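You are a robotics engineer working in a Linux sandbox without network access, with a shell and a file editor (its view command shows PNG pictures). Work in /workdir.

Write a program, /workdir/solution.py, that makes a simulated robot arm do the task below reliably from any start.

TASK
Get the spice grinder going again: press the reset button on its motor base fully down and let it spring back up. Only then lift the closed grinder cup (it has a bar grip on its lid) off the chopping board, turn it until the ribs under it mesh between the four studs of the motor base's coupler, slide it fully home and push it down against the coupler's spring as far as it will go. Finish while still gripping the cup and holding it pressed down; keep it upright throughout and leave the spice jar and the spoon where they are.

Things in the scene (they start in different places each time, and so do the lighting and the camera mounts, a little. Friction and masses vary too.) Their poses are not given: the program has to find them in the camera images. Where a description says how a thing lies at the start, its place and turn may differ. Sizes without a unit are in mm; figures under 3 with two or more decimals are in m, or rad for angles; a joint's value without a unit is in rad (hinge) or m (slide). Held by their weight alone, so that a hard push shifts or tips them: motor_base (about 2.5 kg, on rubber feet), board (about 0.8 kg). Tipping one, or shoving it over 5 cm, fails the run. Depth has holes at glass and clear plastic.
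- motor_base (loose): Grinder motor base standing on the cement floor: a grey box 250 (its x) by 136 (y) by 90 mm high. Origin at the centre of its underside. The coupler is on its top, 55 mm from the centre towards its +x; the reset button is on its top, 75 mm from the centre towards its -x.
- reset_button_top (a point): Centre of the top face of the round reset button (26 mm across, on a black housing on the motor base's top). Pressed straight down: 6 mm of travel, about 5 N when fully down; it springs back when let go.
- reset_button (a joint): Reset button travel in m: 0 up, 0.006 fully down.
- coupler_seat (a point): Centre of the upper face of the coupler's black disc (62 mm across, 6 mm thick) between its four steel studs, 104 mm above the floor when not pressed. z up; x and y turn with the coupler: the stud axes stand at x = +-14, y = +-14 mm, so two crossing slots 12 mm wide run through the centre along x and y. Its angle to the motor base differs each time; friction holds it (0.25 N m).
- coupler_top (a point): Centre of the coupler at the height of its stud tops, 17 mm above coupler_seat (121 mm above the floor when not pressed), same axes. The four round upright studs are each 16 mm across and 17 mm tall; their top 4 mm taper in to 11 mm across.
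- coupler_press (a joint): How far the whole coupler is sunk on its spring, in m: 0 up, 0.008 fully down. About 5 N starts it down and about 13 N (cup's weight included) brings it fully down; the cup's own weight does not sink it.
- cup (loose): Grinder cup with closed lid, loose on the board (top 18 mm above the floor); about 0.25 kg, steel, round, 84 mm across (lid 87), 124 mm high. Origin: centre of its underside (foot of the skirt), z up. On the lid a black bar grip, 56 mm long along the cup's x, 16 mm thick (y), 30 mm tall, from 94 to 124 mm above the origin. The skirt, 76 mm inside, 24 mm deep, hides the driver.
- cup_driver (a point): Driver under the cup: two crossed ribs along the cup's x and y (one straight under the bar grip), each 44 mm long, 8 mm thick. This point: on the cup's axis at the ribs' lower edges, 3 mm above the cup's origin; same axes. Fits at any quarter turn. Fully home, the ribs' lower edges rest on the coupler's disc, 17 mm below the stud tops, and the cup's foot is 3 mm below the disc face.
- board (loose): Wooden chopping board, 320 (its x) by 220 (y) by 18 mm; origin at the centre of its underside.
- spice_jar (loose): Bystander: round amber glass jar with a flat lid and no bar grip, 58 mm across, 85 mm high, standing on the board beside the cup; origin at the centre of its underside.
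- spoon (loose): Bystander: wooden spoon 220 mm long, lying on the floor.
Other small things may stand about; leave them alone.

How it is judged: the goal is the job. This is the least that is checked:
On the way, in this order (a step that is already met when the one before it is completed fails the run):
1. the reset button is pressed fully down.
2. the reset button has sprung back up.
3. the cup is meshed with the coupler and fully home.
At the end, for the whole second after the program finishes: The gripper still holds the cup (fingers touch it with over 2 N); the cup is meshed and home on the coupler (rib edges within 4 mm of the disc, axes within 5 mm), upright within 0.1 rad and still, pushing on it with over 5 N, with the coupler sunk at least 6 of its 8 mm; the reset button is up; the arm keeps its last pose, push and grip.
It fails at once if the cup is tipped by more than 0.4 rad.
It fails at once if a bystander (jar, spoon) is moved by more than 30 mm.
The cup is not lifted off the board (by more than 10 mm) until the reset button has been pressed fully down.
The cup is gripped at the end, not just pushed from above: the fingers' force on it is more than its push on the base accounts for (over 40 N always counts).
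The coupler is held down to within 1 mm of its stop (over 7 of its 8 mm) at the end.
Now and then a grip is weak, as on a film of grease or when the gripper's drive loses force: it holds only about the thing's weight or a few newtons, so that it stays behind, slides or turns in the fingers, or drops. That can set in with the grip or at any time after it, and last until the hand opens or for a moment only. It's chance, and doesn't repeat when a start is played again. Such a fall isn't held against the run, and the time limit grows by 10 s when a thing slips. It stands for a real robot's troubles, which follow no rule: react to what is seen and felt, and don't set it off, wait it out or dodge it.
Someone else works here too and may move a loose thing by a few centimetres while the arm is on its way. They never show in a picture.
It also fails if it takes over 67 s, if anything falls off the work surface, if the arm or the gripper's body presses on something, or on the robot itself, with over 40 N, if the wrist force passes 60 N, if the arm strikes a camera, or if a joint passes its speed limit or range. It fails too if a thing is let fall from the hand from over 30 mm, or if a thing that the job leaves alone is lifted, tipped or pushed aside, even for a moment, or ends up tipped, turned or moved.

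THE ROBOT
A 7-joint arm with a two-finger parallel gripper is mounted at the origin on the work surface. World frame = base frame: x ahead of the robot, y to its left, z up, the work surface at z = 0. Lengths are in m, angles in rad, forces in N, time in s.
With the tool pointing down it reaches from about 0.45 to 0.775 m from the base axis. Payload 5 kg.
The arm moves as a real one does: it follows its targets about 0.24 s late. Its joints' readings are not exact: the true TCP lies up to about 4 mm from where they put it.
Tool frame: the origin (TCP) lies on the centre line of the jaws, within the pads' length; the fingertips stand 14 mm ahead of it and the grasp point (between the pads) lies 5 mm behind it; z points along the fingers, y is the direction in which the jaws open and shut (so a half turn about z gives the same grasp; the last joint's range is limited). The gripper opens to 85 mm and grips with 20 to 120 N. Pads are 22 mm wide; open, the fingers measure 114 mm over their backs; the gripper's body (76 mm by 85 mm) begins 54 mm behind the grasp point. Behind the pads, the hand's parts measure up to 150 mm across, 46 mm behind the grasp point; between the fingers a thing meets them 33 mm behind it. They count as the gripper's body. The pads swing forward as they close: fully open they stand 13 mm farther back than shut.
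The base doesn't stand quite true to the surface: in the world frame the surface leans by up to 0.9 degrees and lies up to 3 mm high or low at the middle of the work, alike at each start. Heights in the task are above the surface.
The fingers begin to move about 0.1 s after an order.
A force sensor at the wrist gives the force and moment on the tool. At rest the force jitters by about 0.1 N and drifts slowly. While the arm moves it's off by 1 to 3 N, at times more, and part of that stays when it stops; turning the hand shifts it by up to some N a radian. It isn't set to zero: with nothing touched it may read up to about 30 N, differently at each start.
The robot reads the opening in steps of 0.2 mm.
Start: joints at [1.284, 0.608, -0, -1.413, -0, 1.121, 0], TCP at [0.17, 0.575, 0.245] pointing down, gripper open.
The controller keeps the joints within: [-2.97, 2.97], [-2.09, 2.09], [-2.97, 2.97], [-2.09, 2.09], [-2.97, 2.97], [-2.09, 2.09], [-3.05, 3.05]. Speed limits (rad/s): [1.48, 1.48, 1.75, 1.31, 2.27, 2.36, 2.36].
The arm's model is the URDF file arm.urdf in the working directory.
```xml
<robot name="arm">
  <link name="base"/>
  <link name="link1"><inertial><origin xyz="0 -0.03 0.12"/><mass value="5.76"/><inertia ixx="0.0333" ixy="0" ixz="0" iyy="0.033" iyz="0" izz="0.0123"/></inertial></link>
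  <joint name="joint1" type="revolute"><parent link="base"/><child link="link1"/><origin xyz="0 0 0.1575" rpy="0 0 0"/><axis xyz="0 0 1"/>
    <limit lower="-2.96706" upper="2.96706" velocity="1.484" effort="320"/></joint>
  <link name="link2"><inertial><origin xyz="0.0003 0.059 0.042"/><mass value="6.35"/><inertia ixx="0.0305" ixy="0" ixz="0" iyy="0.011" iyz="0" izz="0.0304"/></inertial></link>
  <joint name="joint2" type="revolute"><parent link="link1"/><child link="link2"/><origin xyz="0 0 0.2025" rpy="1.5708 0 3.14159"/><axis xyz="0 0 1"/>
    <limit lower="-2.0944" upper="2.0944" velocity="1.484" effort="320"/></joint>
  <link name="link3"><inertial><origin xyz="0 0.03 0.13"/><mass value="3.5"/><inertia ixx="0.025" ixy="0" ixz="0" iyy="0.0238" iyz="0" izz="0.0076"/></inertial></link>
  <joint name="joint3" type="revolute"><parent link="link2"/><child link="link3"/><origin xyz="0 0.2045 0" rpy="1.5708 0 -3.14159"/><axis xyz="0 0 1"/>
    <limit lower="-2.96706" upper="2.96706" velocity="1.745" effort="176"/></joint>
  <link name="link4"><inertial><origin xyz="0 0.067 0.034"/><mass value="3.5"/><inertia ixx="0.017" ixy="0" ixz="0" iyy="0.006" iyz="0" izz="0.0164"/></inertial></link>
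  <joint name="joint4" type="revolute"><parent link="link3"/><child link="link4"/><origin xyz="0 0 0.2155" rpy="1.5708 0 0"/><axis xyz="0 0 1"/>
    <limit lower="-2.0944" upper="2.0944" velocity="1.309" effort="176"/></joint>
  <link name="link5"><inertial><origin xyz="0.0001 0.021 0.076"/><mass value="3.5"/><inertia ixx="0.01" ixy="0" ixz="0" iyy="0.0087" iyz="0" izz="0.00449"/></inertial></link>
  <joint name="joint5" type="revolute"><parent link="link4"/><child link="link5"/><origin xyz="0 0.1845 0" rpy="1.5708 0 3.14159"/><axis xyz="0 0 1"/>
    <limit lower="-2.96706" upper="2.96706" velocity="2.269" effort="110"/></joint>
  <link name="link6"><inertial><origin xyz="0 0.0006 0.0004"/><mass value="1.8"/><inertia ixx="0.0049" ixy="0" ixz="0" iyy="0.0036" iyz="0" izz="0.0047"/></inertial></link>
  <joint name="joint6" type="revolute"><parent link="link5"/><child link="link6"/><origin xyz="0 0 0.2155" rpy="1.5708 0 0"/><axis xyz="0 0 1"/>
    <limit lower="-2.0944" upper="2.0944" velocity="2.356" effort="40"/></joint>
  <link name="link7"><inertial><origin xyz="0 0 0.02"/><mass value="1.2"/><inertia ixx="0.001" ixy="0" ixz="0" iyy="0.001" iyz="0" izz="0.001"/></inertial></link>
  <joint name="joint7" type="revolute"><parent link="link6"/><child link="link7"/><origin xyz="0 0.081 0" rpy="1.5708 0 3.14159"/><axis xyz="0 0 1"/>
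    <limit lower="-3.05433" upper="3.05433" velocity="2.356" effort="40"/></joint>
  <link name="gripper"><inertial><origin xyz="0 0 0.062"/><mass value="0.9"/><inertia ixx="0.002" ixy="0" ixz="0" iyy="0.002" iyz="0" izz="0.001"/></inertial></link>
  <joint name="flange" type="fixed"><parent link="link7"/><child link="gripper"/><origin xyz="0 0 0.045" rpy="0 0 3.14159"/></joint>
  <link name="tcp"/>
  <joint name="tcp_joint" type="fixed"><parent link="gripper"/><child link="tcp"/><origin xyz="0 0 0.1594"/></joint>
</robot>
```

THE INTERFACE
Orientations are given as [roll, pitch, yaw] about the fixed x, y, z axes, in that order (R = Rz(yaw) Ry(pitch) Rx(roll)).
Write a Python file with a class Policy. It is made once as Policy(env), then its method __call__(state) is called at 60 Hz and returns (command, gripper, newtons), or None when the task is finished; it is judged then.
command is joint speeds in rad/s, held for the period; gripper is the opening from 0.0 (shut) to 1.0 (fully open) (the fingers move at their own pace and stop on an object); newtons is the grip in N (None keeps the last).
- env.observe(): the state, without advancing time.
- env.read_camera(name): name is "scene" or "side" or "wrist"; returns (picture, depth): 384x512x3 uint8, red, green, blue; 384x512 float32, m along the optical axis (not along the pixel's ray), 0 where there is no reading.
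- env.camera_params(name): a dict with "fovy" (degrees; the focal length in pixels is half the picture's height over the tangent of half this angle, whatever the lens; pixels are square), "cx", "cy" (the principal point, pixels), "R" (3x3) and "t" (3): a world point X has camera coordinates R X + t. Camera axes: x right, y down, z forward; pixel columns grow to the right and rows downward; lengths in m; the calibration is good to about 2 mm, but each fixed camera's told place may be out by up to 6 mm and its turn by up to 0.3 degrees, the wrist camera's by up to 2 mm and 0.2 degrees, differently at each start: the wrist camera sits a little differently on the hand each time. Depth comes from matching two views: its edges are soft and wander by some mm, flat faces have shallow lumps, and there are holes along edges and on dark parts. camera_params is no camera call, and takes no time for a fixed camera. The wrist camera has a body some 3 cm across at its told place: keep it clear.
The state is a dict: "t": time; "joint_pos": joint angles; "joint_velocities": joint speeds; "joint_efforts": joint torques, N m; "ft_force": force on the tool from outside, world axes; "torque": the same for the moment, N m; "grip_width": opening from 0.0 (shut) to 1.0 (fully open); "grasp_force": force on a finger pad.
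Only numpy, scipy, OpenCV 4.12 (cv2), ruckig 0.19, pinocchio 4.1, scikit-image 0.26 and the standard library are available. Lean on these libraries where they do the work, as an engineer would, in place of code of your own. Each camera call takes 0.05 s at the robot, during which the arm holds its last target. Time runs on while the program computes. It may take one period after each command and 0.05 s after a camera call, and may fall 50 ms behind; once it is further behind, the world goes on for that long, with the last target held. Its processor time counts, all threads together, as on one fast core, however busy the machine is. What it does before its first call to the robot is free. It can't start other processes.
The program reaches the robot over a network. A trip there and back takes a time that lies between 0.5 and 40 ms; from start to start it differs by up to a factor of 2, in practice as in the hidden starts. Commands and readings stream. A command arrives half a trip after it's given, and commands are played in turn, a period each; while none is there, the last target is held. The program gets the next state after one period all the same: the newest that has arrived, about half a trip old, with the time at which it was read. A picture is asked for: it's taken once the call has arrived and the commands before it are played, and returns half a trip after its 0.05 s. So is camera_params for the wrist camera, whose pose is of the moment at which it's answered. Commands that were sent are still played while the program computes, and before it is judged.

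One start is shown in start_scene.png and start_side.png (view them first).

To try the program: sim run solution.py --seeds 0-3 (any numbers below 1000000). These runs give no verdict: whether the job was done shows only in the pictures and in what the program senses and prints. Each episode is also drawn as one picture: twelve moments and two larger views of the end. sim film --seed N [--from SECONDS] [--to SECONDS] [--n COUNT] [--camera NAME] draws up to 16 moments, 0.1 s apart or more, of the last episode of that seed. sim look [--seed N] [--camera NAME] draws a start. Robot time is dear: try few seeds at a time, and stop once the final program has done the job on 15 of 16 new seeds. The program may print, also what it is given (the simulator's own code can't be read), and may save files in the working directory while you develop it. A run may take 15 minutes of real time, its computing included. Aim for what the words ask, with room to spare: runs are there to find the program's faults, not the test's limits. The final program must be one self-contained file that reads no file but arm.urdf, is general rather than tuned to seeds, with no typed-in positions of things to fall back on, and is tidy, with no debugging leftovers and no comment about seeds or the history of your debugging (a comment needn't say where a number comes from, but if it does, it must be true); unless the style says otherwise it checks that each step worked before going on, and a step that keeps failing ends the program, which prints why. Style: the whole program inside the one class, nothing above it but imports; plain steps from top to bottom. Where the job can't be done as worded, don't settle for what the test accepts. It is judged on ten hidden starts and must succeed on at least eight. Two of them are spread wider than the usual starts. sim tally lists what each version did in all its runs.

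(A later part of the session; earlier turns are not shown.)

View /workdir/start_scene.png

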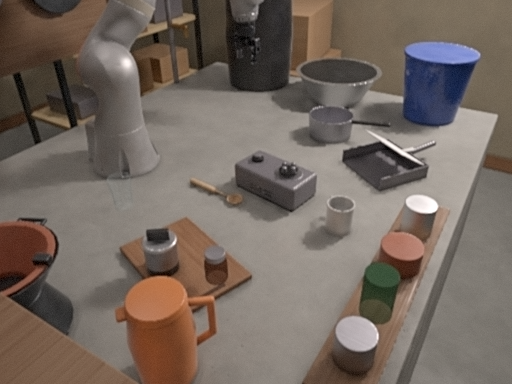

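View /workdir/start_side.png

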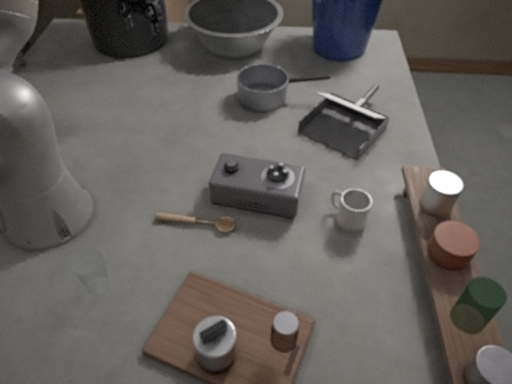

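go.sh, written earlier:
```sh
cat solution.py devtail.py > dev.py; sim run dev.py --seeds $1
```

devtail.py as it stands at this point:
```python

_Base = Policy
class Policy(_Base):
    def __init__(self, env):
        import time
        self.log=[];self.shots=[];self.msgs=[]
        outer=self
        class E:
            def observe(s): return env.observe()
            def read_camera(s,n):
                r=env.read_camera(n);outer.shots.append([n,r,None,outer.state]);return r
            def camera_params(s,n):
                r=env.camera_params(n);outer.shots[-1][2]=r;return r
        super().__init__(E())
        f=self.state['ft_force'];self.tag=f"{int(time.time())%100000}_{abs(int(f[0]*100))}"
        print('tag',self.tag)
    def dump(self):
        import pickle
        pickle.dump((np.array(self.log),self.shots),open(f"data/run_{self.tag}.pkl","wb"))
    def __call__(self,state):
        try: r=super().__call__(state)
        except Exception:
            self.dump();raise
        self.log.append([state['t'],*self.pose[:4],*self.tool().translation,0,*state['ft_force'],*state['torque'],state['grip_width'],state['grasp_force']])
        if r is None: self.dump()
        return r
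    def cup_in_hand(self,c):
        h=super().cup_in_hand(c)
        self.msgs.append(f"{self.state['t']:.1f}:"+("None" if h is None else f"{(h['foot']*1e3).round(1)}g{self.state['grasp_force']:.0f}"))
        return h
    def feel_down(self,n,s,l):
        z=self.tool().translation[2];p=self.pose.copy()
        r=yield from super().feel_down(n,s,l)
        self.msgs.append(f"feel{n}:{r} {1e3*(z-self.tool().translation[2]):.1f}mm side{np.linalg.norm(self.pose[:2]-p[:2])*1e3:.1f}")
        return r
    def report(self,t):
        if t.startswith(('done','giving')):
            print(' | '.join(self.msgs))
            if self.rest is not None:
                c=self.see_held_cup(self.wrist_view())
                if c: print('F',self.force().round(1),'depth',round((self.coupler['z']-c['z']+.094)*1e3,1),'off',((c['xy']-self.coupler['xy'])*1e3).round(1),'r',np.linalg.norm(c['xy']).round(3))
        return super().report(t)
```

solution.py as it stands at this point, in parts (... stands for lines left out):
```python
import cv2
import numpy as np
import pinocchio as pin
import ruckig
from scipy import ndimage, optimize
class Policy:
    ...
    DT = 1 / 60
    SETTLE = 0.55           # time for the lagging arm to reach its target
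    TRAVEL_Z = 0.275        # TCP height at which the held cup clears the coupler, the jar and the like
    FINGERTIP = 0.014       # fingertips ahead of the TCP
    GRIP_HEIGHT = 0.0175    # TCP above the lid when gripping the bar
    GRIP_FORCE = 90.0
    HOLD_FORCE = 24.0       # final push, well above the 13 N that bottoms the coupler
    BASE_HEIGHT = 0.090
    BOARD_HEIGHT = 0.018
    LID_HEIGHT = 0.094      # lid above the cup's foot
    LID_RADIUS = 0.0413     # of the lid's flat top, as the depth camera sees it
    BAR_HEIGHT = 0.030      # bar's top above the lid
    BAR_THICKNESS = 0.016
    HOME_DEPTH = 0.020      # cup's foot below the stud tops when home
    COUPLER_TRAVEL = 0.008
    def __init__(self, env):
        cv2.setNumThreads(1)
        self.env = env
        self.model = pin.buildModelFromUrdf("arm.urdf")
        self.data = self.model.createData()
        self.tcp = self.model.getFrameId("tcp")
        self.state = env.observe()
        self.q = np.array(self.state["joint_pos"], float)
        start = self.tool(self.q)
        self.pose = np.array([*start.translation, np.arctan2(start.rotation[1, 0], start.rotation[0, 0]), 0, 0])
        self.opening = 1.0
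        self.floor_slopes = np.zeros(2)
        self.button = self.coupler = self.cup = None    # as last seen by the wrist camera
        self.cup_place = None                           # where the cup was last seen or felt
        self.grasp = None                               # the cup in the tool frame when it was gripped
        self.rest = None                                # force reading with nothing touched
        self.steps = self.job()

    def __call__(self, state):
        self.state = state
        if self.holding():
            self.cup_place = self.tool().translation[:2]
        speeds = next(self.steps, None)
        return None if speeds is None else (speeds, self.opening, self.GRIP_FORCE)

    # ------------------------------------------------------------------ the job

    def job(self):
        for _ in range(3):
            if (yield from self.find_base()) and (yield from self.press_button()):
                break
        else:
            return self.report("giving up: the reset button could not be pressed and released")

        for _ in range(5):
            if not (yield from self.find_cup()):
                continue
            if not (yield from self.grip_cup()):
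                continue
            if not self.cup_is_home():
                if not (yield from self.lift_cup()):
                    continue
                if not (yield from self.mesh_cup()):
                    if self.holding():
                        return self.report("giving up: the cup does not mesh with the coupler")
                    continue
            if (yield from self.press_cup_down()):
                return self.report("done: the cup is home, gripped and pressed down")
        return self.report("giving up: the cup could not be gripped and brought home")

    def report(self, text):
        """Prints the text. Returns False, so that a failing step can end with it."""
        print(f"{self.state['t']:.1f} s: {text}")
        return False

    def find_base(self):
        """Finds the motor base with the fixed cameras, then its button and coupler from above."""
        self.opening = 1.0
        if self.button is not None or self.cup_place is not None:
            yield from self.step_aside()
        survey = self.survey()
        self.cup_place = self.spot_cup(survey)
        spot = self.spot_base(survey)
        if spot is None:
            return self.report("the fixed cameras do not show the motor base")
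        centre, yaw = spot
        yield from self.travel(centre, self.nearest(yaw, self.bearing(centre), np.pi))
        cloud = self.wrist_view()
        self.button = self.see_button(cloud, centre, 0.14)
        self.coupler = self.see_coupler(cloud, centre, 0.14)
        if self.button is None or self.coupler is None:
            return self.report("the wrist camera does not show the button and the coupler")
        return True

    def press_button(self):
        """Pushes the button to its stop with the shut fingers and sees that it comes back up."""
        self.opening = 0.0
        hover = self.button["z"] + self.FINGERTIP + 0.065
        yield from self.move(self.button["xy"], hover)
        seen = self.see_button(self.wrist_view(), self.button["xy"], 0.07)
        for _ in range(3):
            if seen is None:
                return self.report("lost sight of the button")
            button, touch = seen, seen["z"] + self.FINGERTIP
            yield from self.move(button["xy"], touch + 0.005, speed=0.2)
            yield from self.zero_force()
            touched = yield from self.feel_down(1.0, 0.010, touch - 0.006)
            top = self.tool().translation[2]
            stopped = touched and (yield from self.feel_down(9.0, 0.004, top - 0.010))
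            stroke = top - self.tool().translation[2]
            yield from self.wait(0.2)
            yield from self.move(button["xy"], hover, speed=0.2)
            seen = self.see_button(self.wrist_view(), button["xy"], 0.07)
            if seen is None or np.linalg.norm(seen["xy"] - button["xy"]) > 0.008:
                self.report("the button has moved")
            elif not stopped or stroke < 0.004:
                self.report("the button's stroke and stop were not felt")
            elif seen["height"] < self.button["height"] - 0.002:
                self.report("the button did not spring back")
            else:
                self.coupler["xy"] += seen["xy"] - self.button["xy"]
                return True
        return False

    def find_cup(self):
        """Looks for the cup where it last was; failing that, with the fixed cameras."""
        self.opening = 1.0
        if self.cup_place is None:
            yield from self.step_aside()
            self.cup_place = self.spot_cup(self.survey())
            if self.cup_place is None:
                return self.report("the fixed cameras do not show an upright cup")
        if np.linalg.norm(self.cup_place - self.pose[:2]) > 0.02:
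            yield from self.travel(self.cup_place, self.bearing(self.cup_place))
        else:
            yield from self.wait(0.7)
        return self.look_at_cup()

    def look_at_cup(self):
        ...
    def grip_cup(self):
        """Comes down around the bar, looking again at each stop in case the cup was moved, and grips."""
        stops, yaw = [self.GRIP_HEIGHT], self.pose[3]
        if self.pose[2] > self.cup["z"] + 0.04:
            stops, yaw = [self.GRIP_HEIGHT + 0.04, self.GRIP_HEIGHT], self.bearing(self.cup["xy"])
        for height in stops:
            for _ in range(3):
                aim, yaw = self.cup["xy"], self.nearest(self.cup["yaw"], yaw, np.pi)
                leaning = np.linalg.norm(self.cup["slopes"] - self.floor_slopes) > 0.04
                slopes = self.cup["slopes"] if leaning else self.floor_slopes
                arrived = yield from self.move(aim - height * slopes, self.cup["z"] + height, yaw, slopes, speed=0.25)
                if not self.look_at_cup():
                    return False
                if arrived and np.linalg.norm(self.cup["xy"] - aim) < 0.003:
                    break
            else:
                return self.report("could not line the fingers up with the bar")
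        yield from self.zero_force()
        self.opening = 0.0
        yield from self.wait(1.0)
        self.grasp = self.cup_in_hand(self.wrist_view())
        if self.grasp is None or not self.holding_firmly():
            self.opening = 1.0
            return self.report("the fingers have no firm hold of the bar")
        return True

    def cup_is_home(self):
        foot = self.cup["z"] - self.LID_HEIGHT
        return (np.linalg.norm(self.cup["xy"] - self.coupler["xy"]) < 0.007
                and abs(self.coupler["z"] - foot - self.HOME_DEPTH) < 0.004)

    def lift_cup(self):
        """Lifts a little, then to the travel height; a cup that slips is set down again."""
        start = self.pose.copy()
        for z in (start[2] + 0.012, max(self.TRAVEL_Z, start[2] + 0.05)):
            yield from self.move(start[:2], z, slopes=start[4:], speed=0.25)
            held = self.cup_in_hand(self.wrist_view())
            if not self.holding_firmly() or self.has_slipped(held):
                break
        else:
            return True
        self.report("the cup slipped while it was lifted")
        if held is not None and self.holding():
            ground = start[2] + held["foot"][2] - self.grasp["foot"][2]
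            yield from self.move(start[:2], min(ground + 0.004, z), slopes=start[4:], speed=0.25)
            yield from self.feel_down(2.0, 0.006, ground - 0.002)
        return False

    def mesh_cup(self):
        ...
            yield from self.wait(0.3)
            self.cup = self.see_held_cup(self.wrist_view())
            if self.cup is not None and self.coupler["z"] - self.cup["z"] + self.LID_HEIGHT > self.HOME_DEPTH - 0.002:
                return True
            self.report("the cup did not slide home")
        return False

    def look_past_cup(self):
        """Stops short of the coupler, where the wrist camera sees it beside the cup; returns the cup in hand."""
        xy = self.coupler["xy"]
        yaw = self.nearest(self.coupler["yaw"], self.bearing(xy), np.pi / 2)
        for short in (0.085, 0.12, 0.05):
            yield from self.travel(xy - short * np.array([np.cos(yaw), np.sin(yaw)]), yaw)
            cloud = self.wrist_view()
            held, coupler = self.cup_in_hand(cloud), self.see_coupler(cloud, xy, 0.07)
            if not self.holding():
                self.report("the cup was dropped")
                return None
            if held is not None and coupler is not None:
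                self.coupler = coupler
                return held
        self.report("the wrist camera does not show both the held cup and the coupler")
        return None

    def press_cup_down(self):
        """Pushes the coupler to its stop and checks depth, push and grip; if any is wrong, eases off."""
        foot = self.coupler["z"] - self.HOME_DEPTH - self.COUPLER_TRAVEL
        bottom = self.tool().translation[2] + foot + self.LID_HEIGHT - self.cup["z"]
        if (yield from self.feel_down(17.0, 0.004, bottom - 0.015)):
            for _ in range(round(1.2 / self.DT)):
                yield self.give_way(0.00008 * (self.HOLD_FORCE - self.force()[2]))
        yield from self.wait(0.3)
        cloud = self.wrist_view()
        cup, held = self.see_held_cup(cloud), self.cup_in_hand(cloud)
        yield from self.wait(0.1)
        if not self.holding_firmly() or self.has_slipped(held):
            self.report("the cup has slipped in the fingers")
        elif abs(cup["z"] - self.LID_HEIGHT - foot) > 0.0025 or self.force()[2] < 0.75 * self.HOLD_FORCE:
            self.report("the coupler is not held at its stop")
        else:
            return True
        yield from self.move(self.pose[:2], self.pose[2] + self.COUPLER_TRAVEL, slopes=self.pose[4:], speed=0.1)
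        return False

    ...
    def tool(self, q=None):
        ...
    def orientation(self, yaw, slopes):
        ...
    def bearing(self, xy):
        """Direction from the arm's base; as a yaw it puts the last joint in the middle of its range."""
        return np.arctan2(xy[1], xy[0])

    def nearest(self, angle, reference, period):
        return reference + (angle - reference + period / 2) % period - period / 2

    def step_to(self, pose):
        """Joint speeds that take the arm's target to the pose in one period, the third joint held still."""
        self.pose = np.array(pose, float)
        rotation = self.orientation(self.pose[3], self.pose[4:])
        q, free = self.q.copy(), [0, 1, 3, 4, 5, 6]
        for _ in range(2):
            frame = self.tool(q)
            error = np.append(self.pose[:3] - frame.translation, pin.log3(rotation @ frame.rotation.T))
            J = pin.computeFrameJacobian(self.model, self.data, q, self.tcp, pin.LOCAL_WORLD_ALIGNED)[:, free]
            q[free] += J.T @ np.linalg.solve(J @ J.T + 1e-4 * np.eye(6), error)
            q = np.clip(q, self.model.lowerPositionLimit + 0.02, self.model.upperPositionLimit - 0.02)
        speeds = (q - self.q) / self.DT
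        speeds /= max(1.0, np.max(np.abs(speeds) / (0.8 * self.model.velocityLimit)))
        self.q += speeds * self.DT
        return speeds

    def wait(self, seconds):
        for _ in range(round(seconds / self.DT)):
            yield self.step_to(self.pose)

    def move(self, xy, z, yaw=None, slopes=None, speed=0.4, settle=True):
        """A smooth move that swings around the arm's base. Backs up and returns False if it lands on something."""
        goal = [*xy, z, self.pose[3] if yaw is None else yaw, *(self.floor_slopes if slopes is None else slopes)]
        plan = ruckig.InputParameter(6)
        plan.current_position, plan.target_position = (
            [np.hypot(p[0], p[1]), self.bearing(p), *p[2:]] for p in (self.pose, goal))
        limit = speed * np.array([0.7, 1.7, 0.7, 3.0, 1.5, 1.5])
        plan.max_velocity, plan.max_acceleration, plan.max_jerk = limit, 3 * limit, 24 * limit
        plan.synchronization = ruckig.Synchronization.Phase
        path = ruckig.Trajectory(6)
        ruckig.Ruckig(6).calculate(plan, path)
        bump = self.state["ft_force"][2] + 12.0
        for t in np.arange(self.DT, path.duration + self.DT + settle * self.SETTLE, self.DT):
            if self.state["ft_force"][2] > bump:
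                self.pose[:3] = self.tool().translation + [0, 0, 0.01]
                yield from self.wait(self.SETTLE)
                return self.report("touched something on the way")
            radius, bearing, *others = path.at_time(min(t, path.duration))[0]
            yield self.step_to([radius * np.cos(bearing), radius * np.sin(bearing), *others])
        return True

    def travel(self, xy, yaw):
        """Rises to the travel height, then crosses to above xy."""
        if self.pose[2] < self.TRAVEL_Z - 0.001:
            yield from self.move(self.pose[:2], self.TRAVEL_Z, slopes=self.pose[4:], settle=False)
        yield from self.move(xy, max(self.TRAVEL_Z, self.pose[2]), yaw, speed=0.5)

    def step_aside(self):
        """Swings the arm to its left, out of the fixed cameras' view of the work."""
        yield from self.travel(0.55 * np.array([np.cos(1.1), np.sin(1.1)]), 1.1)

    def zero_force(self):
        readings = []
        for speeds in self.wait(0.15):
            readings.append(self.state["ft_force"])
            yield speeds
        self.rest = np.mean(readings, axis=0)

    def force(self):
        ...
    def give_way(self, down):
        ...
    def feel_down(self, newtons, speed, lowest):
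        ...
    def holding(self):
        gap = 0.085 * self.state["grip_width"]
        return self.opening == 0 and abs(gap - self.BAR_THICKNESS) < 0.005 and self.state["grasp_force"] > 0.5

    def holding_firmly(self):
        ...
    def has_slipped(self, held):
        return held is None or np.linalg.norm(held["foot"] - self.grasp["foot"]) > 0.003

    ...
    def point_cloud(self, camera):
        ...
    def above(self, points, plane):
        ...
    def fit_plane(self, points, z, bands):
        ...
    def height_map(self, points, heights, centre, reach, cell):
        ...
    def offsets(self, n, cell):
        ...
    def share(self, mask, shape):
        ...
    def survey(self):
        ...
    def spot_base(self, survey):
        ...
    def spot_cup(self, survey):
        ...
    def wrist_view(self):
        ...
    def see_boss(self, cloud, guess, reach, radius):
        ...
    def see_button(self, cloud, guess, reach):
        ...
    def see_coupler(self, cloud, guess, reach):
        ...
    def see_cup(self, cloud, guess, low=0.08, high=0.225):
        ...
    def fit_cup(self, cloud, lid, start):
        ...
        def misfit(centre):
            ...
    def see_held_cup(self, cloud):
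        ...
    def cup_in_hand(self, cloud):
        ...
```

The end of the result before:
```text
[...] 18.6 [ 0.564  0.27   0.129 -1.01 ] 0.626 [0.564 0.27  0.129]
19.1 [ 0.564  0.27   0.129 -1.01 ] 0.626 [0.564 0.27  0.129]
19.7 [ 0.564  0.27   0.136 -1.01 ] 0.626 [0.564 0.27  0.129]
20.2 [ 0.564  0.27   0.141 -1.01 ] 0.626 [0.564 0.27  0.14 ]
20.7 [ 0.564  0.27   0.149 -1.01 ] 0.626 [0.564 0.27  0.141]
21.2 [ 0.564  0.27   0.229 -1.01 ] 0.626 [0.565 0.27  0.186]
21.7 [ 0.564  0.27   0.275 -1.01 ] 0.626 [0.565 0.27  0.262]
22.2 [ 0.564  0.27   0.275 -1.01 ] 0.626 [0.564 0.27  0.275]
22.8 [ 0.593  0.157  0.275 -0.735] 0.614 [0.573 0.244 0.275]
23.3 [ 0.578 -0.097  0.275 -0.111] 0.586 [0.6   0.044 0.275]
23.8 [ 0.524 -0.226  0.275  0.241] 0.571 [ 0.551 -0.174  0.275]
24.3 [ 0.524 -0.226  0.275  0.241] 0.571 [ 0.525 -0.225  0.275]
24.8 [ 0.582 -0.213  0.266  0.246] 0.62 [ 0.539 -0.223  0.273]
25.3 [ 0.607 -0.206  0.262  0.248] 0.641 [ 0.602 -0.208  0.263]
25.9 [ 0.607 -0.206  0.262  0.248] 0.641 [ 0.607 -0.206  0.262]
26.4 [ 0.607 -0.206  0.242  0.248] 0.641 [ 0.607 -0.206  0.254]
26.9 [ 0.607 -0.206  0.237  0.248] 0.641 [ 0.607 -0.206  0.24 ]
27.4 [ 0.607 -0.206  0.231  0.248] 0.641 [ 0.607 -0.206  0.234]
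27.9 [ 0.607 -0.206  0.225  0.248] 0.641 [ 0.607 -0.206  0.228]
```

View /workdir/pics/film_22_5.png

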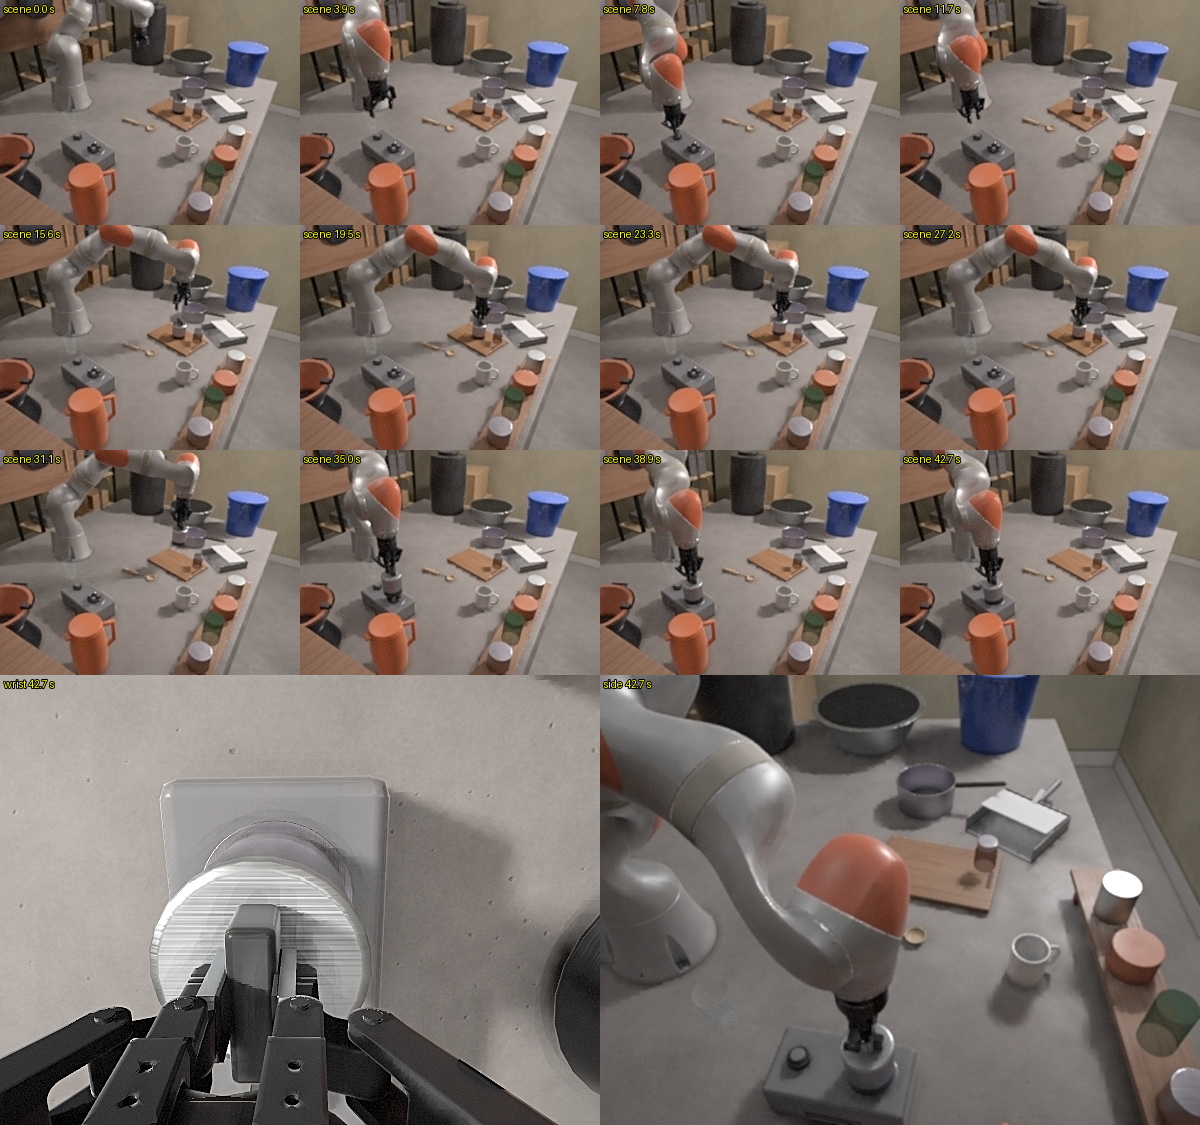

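```bash
cd /workdir; cat > edit2.py <<'E'
s=open('solution.py').read()
def rep(a,b):
    global s
    assert s.count(a)==1,a
    s=s.replace(a,b)
def between(a,b,new):
    global s
    i=s.index(a);j=s.index(b,i);s=s[:i]+new+s[j:]
rep('''        self.state = env.observe()
''','''        self.q_low, self.q_high = self.model.lowerPositionLimit + 0.025, self.model.upperPositionLimit - 0.025
        self.q_high[3] = -0.25                          # the elbow never straightens
        self.state = env.observe()
''')
rep('''        if self.button is not None or self.cup_place is not None:
            yield from self.step_aside()
''','''        yield from self.step_aside()
''')
between("    def step_aside(","    def zero_force",'''    def step_aside(self):
        """Swings the arm to its left, out of the fixed cameras' view of the work, unless it is there."""
        if self.bearing(self.pose) < 1.0:
            yield from self.travel(0.55 * np.array([np.cos(1.1), np.sin(1.1)]), 1.1)

''')
between("    def step_to(","        speeds = (q - self.q)",'''    def step_to(self, pose):
        """Joint speeds that take the arm's target to the pose in one period, the third joint held still.

        Place counts for more than turn, so at the edge of the reach the tool leans to get there.
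        """
        self.pose = np.array(pose, float)
        rotation = self.orientation(self.pose[3], self.pose[4:])
        q, free, weights = self.q.copy(), [0, 1, 3, 4, 5, 6], np.repeat([1.0, 0.03], 3)
        for _ in range(2):
            frame = self.tool(q)
            error = np.append(self.pose[:3] - frame.translation, pin.log3(rotation @ frame.rotation.T))
            J = pin.computeFrameJacobian(self.model, self.data, q, self.tcp, pin.LOCAL_WORLD_ALIGNED)[:, free]
            bounds = (self.q_low - q)[free], (self.q_high - q)[free]
            q[free] += optimize.lsq_linear(weights[:, None] * J, weights * error, bounds, method="bvls").x
''')
rep("[np.hypot(p[0], p[1]), self.bearing(p), *p[2:]] for p","[np.hypot(p[0], p[1]), self.bearing(p), p[2], p[3] - self.bearing(p), *p[4:]] for p")
rep('''            radius, bearing, *others = path.at_time(min(t, path.duration))[0]
            yield self.step_to([radius * np.cos(bearing), radius * np.sin(bearing), *others])''',
'''            radius, bearing, height, turn, a, b = path.at_time(min(t, path.duration))[0]
            yield self.step_to([radius * np.cos(bearing), radius * np.sin(bearing), height, bearing + turn, a, b])''')
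rep(''' < 0.005 and self.state["grasp_force"] > 0.5
''',''' < 0.005
''')
between("        if held is not None and self.holding():","    def look_past_cup",'''        if self.holding():
            slide = 0.02 if held is None else held["foot"][2] - self.grasp["foot"][2]
            yield from self.move(start[:2], min(start[2] + slide + 0.004, z), slopes=start[4:], speed=0.25)
            yield from self.feel_down(2.0, 0.006, start[2] - 0.002)
        return False

    def mesh_cup(self):
        """Lines the ribs up with the slots and slides the cup home, backing off if it lands on top."""
        for _ in range(4):
            held = yield from self.look_past_cup()
            if held is None:
                return False
            yield from self.move(*self.over_coupler(held, 0.025))
            yield from self.zero_force()
            held = self.cup_in_hand(self.wrist_view())
            if held is None:
                continue
            xy, z, yaw, slopes = self.over_coupler(held, 0.004)
            if (yield from self.move(xy, z, yaw, slopes, speed=0.15, settle=False)):
                yield from self.feel_down(8.0, 0.012, z - 0.004 - self.HOME_DEPTH - 0.002)
            yield from self.wait(0.3)
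            self.cup = self.see_held_cup(self.wrist_view())
            if self.cup is not None and self.cup_is_home():
                return True
            self.report("the cup did not slide home")
        return False

    def over_coupler(self, held, height):
        """The pose that has the held cup upright, its ribs over the slots and its foot that high over the studs."""
        yaw = self.nearest(self.coupler["yaw"], self.pose[3], np.pi / 2)
        slopes = self.floor_slopes + (self.orientation(yaw, (0, 0)) @ held["axis"])[:2]
        foot = self.orientation(yaw, slopes) @ held["foot"]
        return self.coupler["xy"] - foot[:2], self.coupler["z"] + height - foot[2], yaw, slopes

''')
between("    def cup_is_home","    def lift_cup",'''    def cup_is_home(self):
        """Whether the cup, as last seen, is on the coupler's axis and as low as only meshing lets it go."""
        depth = self.coupler["z"] - (self.cup["z"] - self.LID_HEIGHT)
        return (np.linalg.norm(self.cup["xy"] - self.coupler["xy"]) < 0.008
                and self.HOME_DEPTH - 0.002 < depth < self.HOME_DEPTH + self.COUPLER_TRAVEL)

''')
rep('''            if not self.holding():
                self.report("the cup was dropped")''','''            if not self.holding():
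                self.report("the cup was dropped")''')
rep('''        foot = self.coupler["z"] - self.HOME_DEPTH - self.COUPLER_TRAVEL
''','''        if not self.holding_firmly() or self.has_slipped(self.cup_in_hand(self.wrist_view())):
            return self.report("the cup has slipped in the fingers")
        foot = self.coupler["z"] - self.HOME_DEPTH - self.COUPLER_TRAVEL
''')
rep('''            self.report("the cup has slipped in the fingers")
        elif''','''            self.report("the cup slipped while it was pushed")
        elif''')
open('solution.py','w').write(s)
E
python3 edit2.py
sed -i 's/^_Base = Policy/np.set_printoptions(suppress=True)\n_Base = Policy/' devtail.py
python3 - <<'E'
import numpy as np,time
from solution import Policy
np.set_printoptions(precision=4,suppress=True)
class E:
    def observe(s): return dict(joint_pos=np.array([1.284,.608,0,-1.413,0,1.121,0]),ft_force=np.zeros(3),t=0)
p=Policy(E())
for g in [(.5,0,.275,1.5),(.38,0,.12,0),(.36,-.1,.275,-1),(.8,0,.275,0),(.78,0,.13,1),(.3,-.5,.275,-2.5)]:
    t=time.process_time();v=np.array(list(p.move(g[:2],g[2],g[3],speed=.5)));T=p.tool(p.q)
    print(g,T.translation,T.rotation[:,2],(abs(v)/p.model.velocityLimit).max().round(2),(time.process_time()-t)/len(v))
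E
cat > fault.py <<'E'

_Dev = Policy
class Policy(_Dev):
    MODE = "@@"
    n = 0
    def look_past_cup(self):
        h = yield from super().look_past_cup()
        self.n += 1
        if self.n == 1 and h is not None:
            if self.MODE == "jam": self.coupler["xy"] = self.coupler["xy"] + [0.010, 0.012]
            if self.MODE == "small": self.coupler["xy"] = self.coupler["xy"] + [0.003, -0.002]; self.coupler["yaw"] += 0.08
        return h
    def has_slipped(self, held):
        if self.MODE == "small" and self.force()[2] > 15 and not hasattr(self, "once"):
            self.once = 1; return True
        return super().has_slipped(held)
    def __call__(self, state):
        r = super().__call__(state)
        if r is not None and self.MODE == "drop" and self.grasp is not None and self.n == 0:
            if not hasattr(self, "p0"): self.p0 = self.pose[:2].copy()
            if not hasattr(self, "t0") and np.linalg.norm(self.tool().translation[:2] - self.p0) > 0.10: self.t0 = state["t"]
            if hasattr(self, "t0") and state["t"] < self.t0 + 0.25: return r[0], 0.35, r[2]
        return r
E
i=8; for m in jam small drop; do cat solution.py devtail.py > dev_$m.py; sed "s/@@/$m/" fault.py >> dev_$m.py; echo == $m; sim run dev_$m.py --seeds $i-$((i+1)); i=$((i+2)); done
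```

```text
(0.5, 0, 0.275, 1.5) [ 0.5   -0.     0.275] [ 0. -0. -1.] 0.57 0.00015086863815789485
(0.38, 0, 0.12, 0) [0.3804 0.     0.12  ] [-0.1281 -0.     -0.9918] 0.64 0.00021027769421487496
(0.36, -0.1, 0.275, -1) [ 0.36  -0.1    0.275] [-0.  0. -1.] 0.64 0.00020567371111111202
(0.8, 0, 0.275, 0) [0.7999 0.     0.275 ] [ 0.0395  0.     -0.9992] 0.8 0.00018008891791044697
(0.78, 0, 0.13, 1) [0.78 0.   0.13] [ 0. -0. -1.] 0.8 0.00017386855445544747
(0.3, -0.5, 0.275, -2.5) [ 0.3   -0.5    0.275] [-0.  0. -1.] 0.64 0.00014687761874999927
== jam
seed 8: ran (48.03 s, 0.47 s of it while the program computed)
  peaks (forces smoothed over 0.04 s; joint_speed as a share of its limit): {'wrist_N': 21.45, 'joint_speed': 0.59}; upsets: ['motor_base was moved 16 mm at 4.8 s']
  printed:
    tag 19511_24
    10.1 s: the button has moved
    17.9 s: the wrist camera does not show the cup
    36.6 s: the cup did not slide home
    feel1.0:True 6.0mm side0.0 | feel9.0:True 6.2mm side0.0 | feel1.0:True 5.5mm side0.0 | feel9.0:True 6.1mm side0.0 | 28.1:[  0.8  -0.9 111.2]g88 | 29.2:[  0.8  -0.9 111.2]g88 | 31.0:[  0.7  -0.9 111.2]g88 | 33.2:[  0.7  -1.1 111.2]g88 | 34.8:[  0.8  -0.9 111.3]g88 | feel8.0:True 12.0mm side0.0 | 38.6:[  0.5  -1.  111.3]g88 | 40.1:[  0.8  -0.9 111.3]g88 | feel8.0:False 28.4mm side0.0 | 43.2:[  0.7  -0.9 111.4]g89 | feel17.0:True 5.5mm side0.0 | 46.4:[  0.7  -0.9 111.2]g91
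    F [-2.4 -1.8 23.4] depth 26.9 off [0.7 1.5] r 0.675
    46.6 s: done: the cup is home, gripped and pressed down
seed 9: ran (57.25 s, 0.42 s of it while the program computed)
  peaks (forces smoothed over 0.04 s; joint_speed as a share of its limit): {'wrist_N': 21.36, 'joint_speed': 0.58}; upsets: ['motor_base was moved 22 mm at 5.7 s']
  printed:
    tag 19511_695
    11.5 s: the button has moved
    11.5 s: lost sight of the button
    28.2 s: the wrist camera does not show the cup
    45.6 s: the cup did not slide home
    feel1.0:True 7.3mm side0.0 | feel9.0:True 7.4mm side0.0 | feel1.0:True 7.4mm side0.0 | feel9.0:True 6.1mm side0.0 | 37.2:[  0.5   0.5 111.5]g88 | 38.3:[  0.5   0.5 111.5]g88 | 40.1:[  0.5   0.5 111.5]g88 | 42.3:[  0.6   0.7 111.6]g88 | 43.8:[  0.6   0.5 111.6]g88 | feel8.0:True 12.3mm side0.0 | 47.5:[  0.4   0.6 111.6]g88 | 49.0:[  0.7   0.5 111.6]g88 | feel8.0:False 28.5mm side0.0 | 52.2:[  0.5   0.6 111.8]g89 | feel17.0:True 6.6mm side0.0 | 55.6:[  0.5   0.7 111.5]g91
    F [-2.2  0.8 23.5] depth 28.0 off [0.6 0.7] r 0.612
    55.8 s: done: the cup is home, gripped and pressed down
seed 8 drawn, picture: /workdir/pics/film_24_8.png
seed 9 drawn, picture: /workdir/pics/film_24_9.png
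2 run
== small
seed 10: ran (51.81 s, 0.24 s of it while the program computed)
  peaks (forces smoothed over 0.04 s; joint_speed as a share of its limit): {'wrist_N': 23.63, 'joint_speed': 0.57}
  printed:
    tag 19608_441
    12.5 s: the wrist camera does not show the cup
    24.4 s: the cup slipped while it was lifted
    42.4 s: the cup slipped while it was pushed
    feel1.0:True 7.0mm side0.0 | feel9.0:True 6.1mm side0.0 | 23.4:[  0.7  -1.5 111.8]g88 | 24.4:[  0.4  -1.5 118.2]g93 | feel2.0:True 3.7mm side0.0 | 29.0:[  0.2  -1.5 111.6]g88 | 30.1:[  0.2  -1.4 111.5]g88 | 31.9:[  0.2  -1.5 111.5]g88 | 33.9:[  0.   -1.6 111.6]g88 | 35.4:[  0.2  -1.5 111.6]g88 | feel8.0:False 28.5mm side0.0 | 38.6:[  0.   -1.6 111.8]g89 | feel17.0:True 7.1mm side0.0 | 42.2:[  0.1  -1.5 111.6]g91 | 46.2:[  0.2  -1.4 111.6]g88 | 46.2:[  0.   -1.4 111.6]g88 | feel17.0:True 8.3mm side0.0 | 50.2:[ -0.   -1.4 111.5]g91
    F [-2.1 -0.9 23.5] depth 28.7 off [0.2 3. ] r 0.647
    50.4 s: done: the cup is home, gripped and pressed down
seed 11: ran (44.97 s, 0.33 s of it while the program computed)
  peaks (forces smoothed over 0.04 s; joint_speed as a share of its limit): {'wrist_N': 23.49, 'joint_speed': 0.63}
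  printed:
    tag 19609_1040
    12.5 s: the wrist camera does not show the cup
    35.4 s: the cup slipped while it was pushed
    feel1.0:True 6.7mm side0.0 | feel9.0:True 6.0mm side0.0 | 21.9:[  0.6   0.4 111.7]g88 | 23.0:[  0.6   0.3 111.6]g88 | 24.8:[  0.6   0.3 111.6]g88 | 27.1:[  0.6   0.2 111.7]g88 | 28.5:[  0.6   0.3 111.7]g88 | feel8.0:False 28.5mm side0.6 | 31.7:[  0.6   0.2 111.9]g89 | feel17.0:True 6.7mm side0.4 | 35.2:[  0.7   0.3 111.7]g91 | 39.4:[  0.3   0.2 111.7]g89 | 39.4:[  0.3   0.3 111.7]g89 | feel17.0:True 8.1mm side0.0 | 43.4:[  0.2   0.2 111.7]g92
    F [-2.2 -1.3 23.6] depth 28.3 off [-0.2  3.9] r 0.622
    43.5 s: done: the cup is home, gripped and pressed down
seed 10 drawn, picture: /workdir/pics/film_26_10.png
seed 11 drawn, picture: /workdir/pics/film_26_11.png
2 run
== drop
seed 12: ran (53.35 s, 0.52 s of it while the program computed)
  peaks (forces smoothed over 0.04 s; joint_speed as a share of its limit): {'wrist_N': 20.59, 'joint_speed': 0.66}
  printed:
    tag 19706_531
    13.0 s: the wrist camera does not show the cup
    27.8 s: the cup was dropped
    29.5 s: the wrist camera does not show the cup
    feel1.0:True 8.2mm side0.0 | feel9.0:True 6.0mm side0.0 | 22.9:[  1.2  -0.2 111.7]g89 | 24.0:[  1.1  -0.2 111.7]g88 | 25.8:[  1.1  -0.3 111.6]g88 | 27.8:None | 39.0:[  1.   -0.3 111.6]g89 | 40.1:[  1.2  -0.2 111.6]g88 | 42.0:[  1.   -0.3 111.6]g88 | 43.6:[  1.2  -0.1 111.6]g88 | 45.1:[  1.1  -0.2 111.6]g88 | feel8.0:False 28.6mm side0.0 | 48.3:[  1.1  -0.3 111.8]g89 | feel17.0:True 6.6mm side0.0 | 51.7:[  1.   -0.2 111.6]g91
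    F [-2.5  0.8 23.2] depth 28.0 off [0.5 0.4] r 0.657
    51.9 s: done: the cup is home, gripped and pressed down
seed 13: ran (33.26 s, 0.33 s of it while the program computed)
  peaks (forces smoothed over 0.04 s; joint_speed as a share of its limit): {'wrist_N': 17.09, 'joint_speed': 0.57}; upsets: ['motor_base was moved 32 mm at 3.0 s']
  printed:
    tag 19706_324
    12.9 s: the wrist camera does not show the cup
    27.6 s: the cup was dropped
    29.0 s: the wrist camera does not show the cup
    31.5 s: the fixed cameras do not show an upright cup
    31.5 s: the fixed cameras do not show an upright cup
    feel1.0:True 7.0mm side0.0 | feel9.0:True 6.1mm side0.0 | 22.8:[  0.7   0.7 111.4]g89 | 23.9:[  0.6   0.7 111.4]g88 | 25.7:[  0.5   0.7 111.4]g88 | 27.6:None
    31.5 s: giving up: the cup could not be gripped and brought home
seed 12 drawn, picture: /workdir/pics/film_28_12.png
seed 13 drawn, picture: /workdir/pics/film_28_13.png
2 run
```

```bash
cd /workdir; sim film --seed 13 --from 25.8 --to 28.5 --n 12 --camera side; python3 - <<'E'
import pickle,cv2,numpy as np
L,S=pickle.load(open('data/run_19511_695.pkl','rb'))
W=[s for s in S if s[0]=='wrist'][:3]
L,S=pickle.load(open('data/run_19706_531.pkl','rb'))
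W2=[s for s in S if s[0]=='wrist' and s[3]['t']>27][:3]
cv2.imwrite('pics/a.png',np.vstack([np.hstack([s[1][0][...,::-1] for s in w]) for w in (W,W2)]))
E
```

View /workdir/pics/film_28_13.png

View /workdir/pics/a.png

```text
picture: /workdir/pics/part_0_13.png
```

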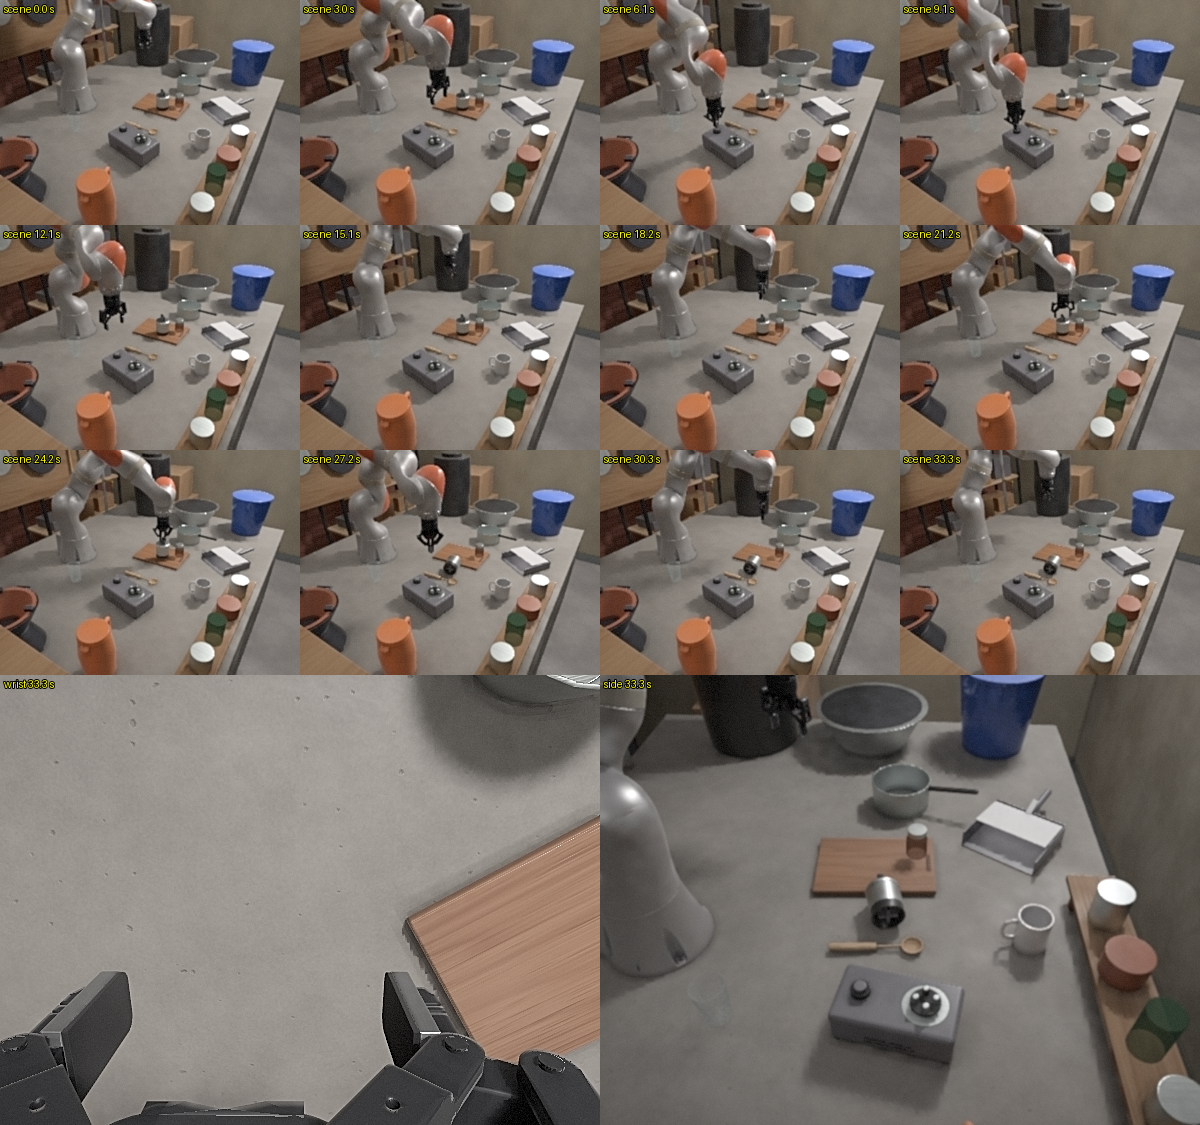

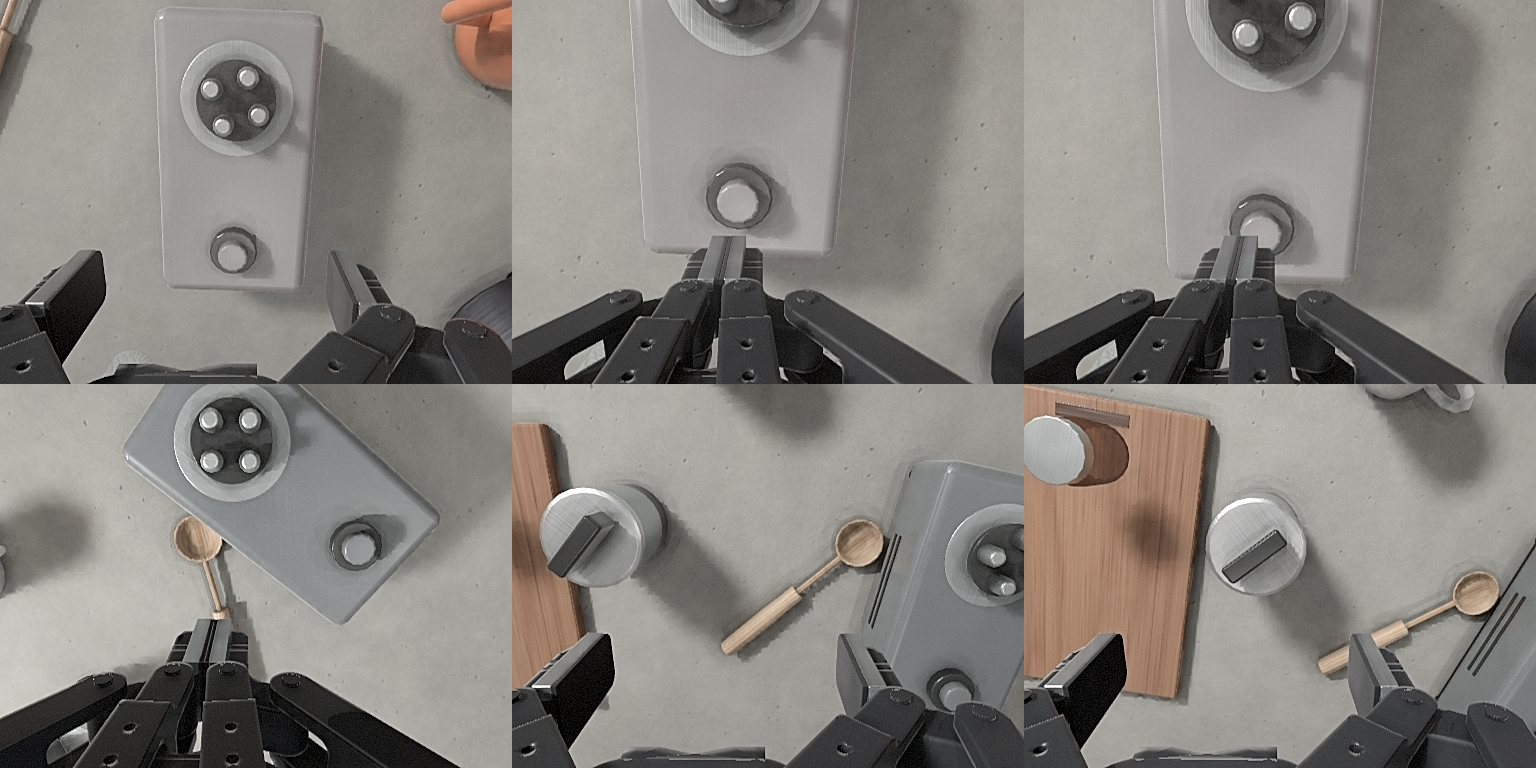

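```bash
cd /workdir; cat > edit3.py <<'E'
s=open('solution.py').read()
def rep(a,b):
    global s
    assert s.count(a)==1,a
    s=s.replace(a,b)
rep('''        if self.holding():
            self.cup_place =''','''        if self.grasp is not None and self.holding_firmly():
            self.cup_place =''')
rep('''        self.opening = 0.0
        hover = self.button["z"] + self.FINGERTIP + 0.065
''','''        hover = self.button["z"] + self.FINGERTIP + 0.065
''')
rep('''            yield from self.move(button["xy"], touch + 0.005, speed=0.2)
''','''            self.opening = 0.0
            yield from self.move(button["xy"], touch + 0.005, speed=0.2)
''')
rep('''            yield from self.move(button["xy"], hover, speed=0.2)
''','''            yield from self.move(button["xy"], touch + 0.02, settle=False)
            self.opening = 1.0    # shut fingers would hide the button
            yield from self.move(button["xy"], hover)
''')
rep('''self.grasp["foot"]) > 0.003''','''self.grasp["foot"]) > 0.002''')
open('solution.py','w').write(s)
E
python3 edit3.py; sh go.sh 100-107 | grep -v -e drawn -e printed
```

```text
seed 100: ran (32.01 s, 0.23 s of it while the program computed)
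  peaks (forces smoothed over 0.04 s; joint_speed as a share of its limit): {'wrist_N': 20.83, 'joint_speed': 0.57}
    tag 19840_1608
    feel1.0:True 6.7mm side0.0 | feel9.0:True 6.1mm side0.0 | 17.4:[  0.8  -0.4 111.6]g88 | 18.4:[  0.8  -0.5 111.6]g88 | 20.2:[  0.8  -0.4 111.6]g88 | 22.4:[  0.8  -0.6 111.6]g88 | 23.8:[  0.9  -0.4 111.7]g88 | feel8.0:False 28.5mm side0.0 | 27.0:[  0.7  -0.5 111.9]g89 | feel17.0:True 6.5mm side0.0 | 30.4:[  0.8  -0.7 111.6]g91
    F [-2.2 -1.3 23.6] depth 28.0 off [0.3 1.5] r 0.64
    30.6 s: done: the cup is home, gripped and pressed down
seed 101: ran (33.29 s, 0.17 s of it while the program computed)
  peaks (forces smoothed over 0.04 s; joint_speed as a share of its limit): {'wrist_N': 21.22, 'joint_speed': 0.62}
    tag 19839_1418
    feel1.0:True 7.5mm side0.0 | feel9.0:True 6.1mm side0.0 | 18.8:[  0.8  -0.  111.8]g88 | 19.9:[  0.8  -0.2 111.7]g88 | 21.7:[  0.8  -0.1 111.7]g88 | 23.6:[  0.8   0.  111.9]g88 | 25.1:[  0.7  -0.3 111.9]g88 | feel8.0:False 28.5mm side0.0 | 28.3:[  0.8  -0.2 112. ]g89 | feel17.0:True 6.6mm side0.0 | 31.8:[  0.7  -0.1 111.8]g91
    F [-1.9  1.2 23.3] depth 28.0 off [0.9 0.6] r 0.698
    31.9 s: done: the cup is home, gripped and pressed down
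seed 102: ran (33.71 s, 0.15 s of it while the program computed)
  peaks (forces smoothed over 0.04 s; joint_speed as a share of its limit): {'wrist_N': 20.77, 'joint_speed': 0.63}; upsets: ['motor_base was moved 26 mm at 3.5 s']
    tag 19840_1387
    feel1.0:True 5.0mm side0.0 | feel9.0:True 6.0mm side0.0 | 18.7:[  0.5  -0.4 111.6]g88 | 19.8:[  0.5  -0.5 111.6]g88 | 21.6:[  0.4  -0.4 111.6]g88 | 24.1:[  0.5  -0.6 111.7]g88 | 25.6:[  0.4  -0.5 111.7]g88 | feel8.0:False 28.6mm side0.0 | 28.8:[  0.4  -0.5 111.9]g89 | feel17.0:True 6.5mm side0.0 | 32.2:[  0.1  -0.5 111.6]g91
    F [-2.1 -1.2 23.1] depth 28.0 off [0.6 1.4] r 0.686
    32.4 s: done: the cup is home, gripped and pressed down
seed 103: ran (33.86 s, 0.15 s of it while the program computed)
  peaks (forces smoothed over 0.04 s; joint_speed as a share of its limit): {'wrist_N': 20.52, 'joint_speed': 0.59}; upsets: ['motor_base was moved 18 mm at 4.2 s']
    tag 19840_320
    feel1.0:True 5.8mm side0.0 | feel9.0:True 6.0mm side0.0 | 19.0:[  0.6   0.5 111.6]g88 | 20.0:[  0.7   0.5 111.6]g88 | 21.9:[  0.6   0.5 111.5]g88 | 24.3:[  0.8   0.9 111.6]g88 | 25.8:[  0.8   0.7 111.7]g88 | feel8.0:False 28.4mm side0.0 | 29.0:[  0.8   0.7 111.9]g89 | feel17.0:True 6.1mm side0.0 | 32.4:[  0.8   0.7 111.6]g91
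    F [-0.9  0.2 23.4] depth 27.4 off [1.1 0.6] r 0.715
    32.5 s: done: the cup is home, gripped and pressed down
seed 104: ran (35.92 s, 0.14 s of it while the program computed)
  peaks (forces smoothed over 0.04 s; joint_speed as a share of its limit): {'wrist_N': 23.51, 'joint_speed': 0.57}
    tag 19896_266
    27.4 s: the cup has slipped in the fingers
    feel1.0:True 7.5mm side0.0 | feel9.0:True 6.0mm side0.0 | 18.0:[  0.5  -0.8 111.7]g88 | 19.1:[  0.5  -0.8 111.7]g88 | 20.9:[  0.5  -0.9 111.6]g88 | 22.8:[  0.7  -1.  117.6]g93 | 24.2:[  0.5  -0.9 117.6]g93 | feel8.0:False 28.6mm side0.0 | 27.4:[  0.4  -0.9 117.8]g94 | 30.4:[  0.3  -0.7 111.7]g89 | 30.4:[  0.1  -0.7 111.6]g89 | feel17.0:True 8.3mm side0.0 | 34.4:[  0.1  -0.7 111.6]g92
    F [-2.3 -1.1 23.3] depth 28.4 off [0.  1.6] r 0.688
    34.6 s: done: the cup is home, gripped and pressed down
seed 105: ran (32.38 s, 0.22 s of it while the program computed)
  peaks (forces smoothed over 0.04 s; joint_speed as a share of its limit): {'wrist_N': 21.33, 'joint_speed': 0.64}; upsets: ['motor_base was moved 29 mm at 3.7 s']
    tag 19900_575
    feel1.0:True 5.7mm side0.0 | feel9.0:True 6.0mm side0.0 | 17.6:[  0.9   1.3 111.3]g88 | 18.6:[  0.8   1.2 111.3]g88 | 20.4:[  0.9   1.3 111.3]g88 | 22.8:[  0.7   1.3 111.4]g88 | 24.3:[  0.9   1.4 111.4]g88 | feel8.0:False 28.4mm side0.0 | 27.5:[  0.9   1.5 111.6]g89 | feel17.0:True 5.9mm side0.0 | 30.8:[  0.7   1.4 111.3]g91
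    F [-2.  -1.5 23.2] depth 27.3 off [0.8 1.4] r 0.744
    31.0 s: done: the cup is home, gripped and pressed down
seed 106: ran (43.16 s, 0.28 s of it while the program computed)
  peaks (forces smoothed over 0.04 s; joint_speed as a share of its limit): {'wrist_N': 21.22, 'joint_speed': 0.63}
    tag 19901_131
    22.8 s: the cup slipped while it was lifted
    feel1.0:True 7.4mm side0.0 | feel9.0:True 6.0mm side0.0 | 19.9:[  0.6   0.  111.7]g88 | 21.0:[  0.6   0.  111.7]g88 | 22.8:[  0.8   0.  111.6]g35 | feel2.0:True 3.7mm side0.0 | 28.3:[  0.2   0.  111.8]g88 | 29.4:[  0.2   0.  111.7]g88 | 31.2:[  0.1   0.  111.7]g88 | 33.5:[ -0.    0.1 111.7]g88 | 35.0:[  0.    0.  111.8]g88 | feel8.0:False 28.5mm side0.0 | 38.2:[  0.2   0.  112. ]g89 | feel17.0:True 6.7mm side0.0 | 41.7:[ -0.   -0.1 111.7]g91
    F [-1.5  0.8 23.5] depth 28.1 off [0.9 0.5] r 0.66
    41.8 s: done: the cup is home, gripped and pressed down
seed 107: ran (33.42 s, 0.26 s of it while the program computed)
  peaks (forces smoothed over 0.04 s; joint_speed as a share of its limit): {'wrist_N': 21.44, 'joint_speed': 0.57}
    tag 19903_84
    feel1.0:True 5.5mm side0.0 | feel9.0:True 6.0mm side0.0 | 18.7:[  0.6   0.2 111.6]g88 | 19.8:[  0.5   0.2 111.6]g88 | 21.6:[  0.5   0.3 111.5]g88 | 23.7:[  0.5   0.2 111.6]g88 | 25.2:[  0.5   0.3 111.7]g88 | feel8.0:False 28.5mm side0.0 | 28.4:[  0.5   0.3 111.8]g89 | feel17.0:True 6.4mm side0.0 | 31.9:[  0.4   0.4 111.6]g91
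    F [-1.9 -1.5 23.3] depth 27.8 off [0.6 1.1] r 0.699
    32.1 s: done: the cup is home, gripped and pressed down
8 run
```

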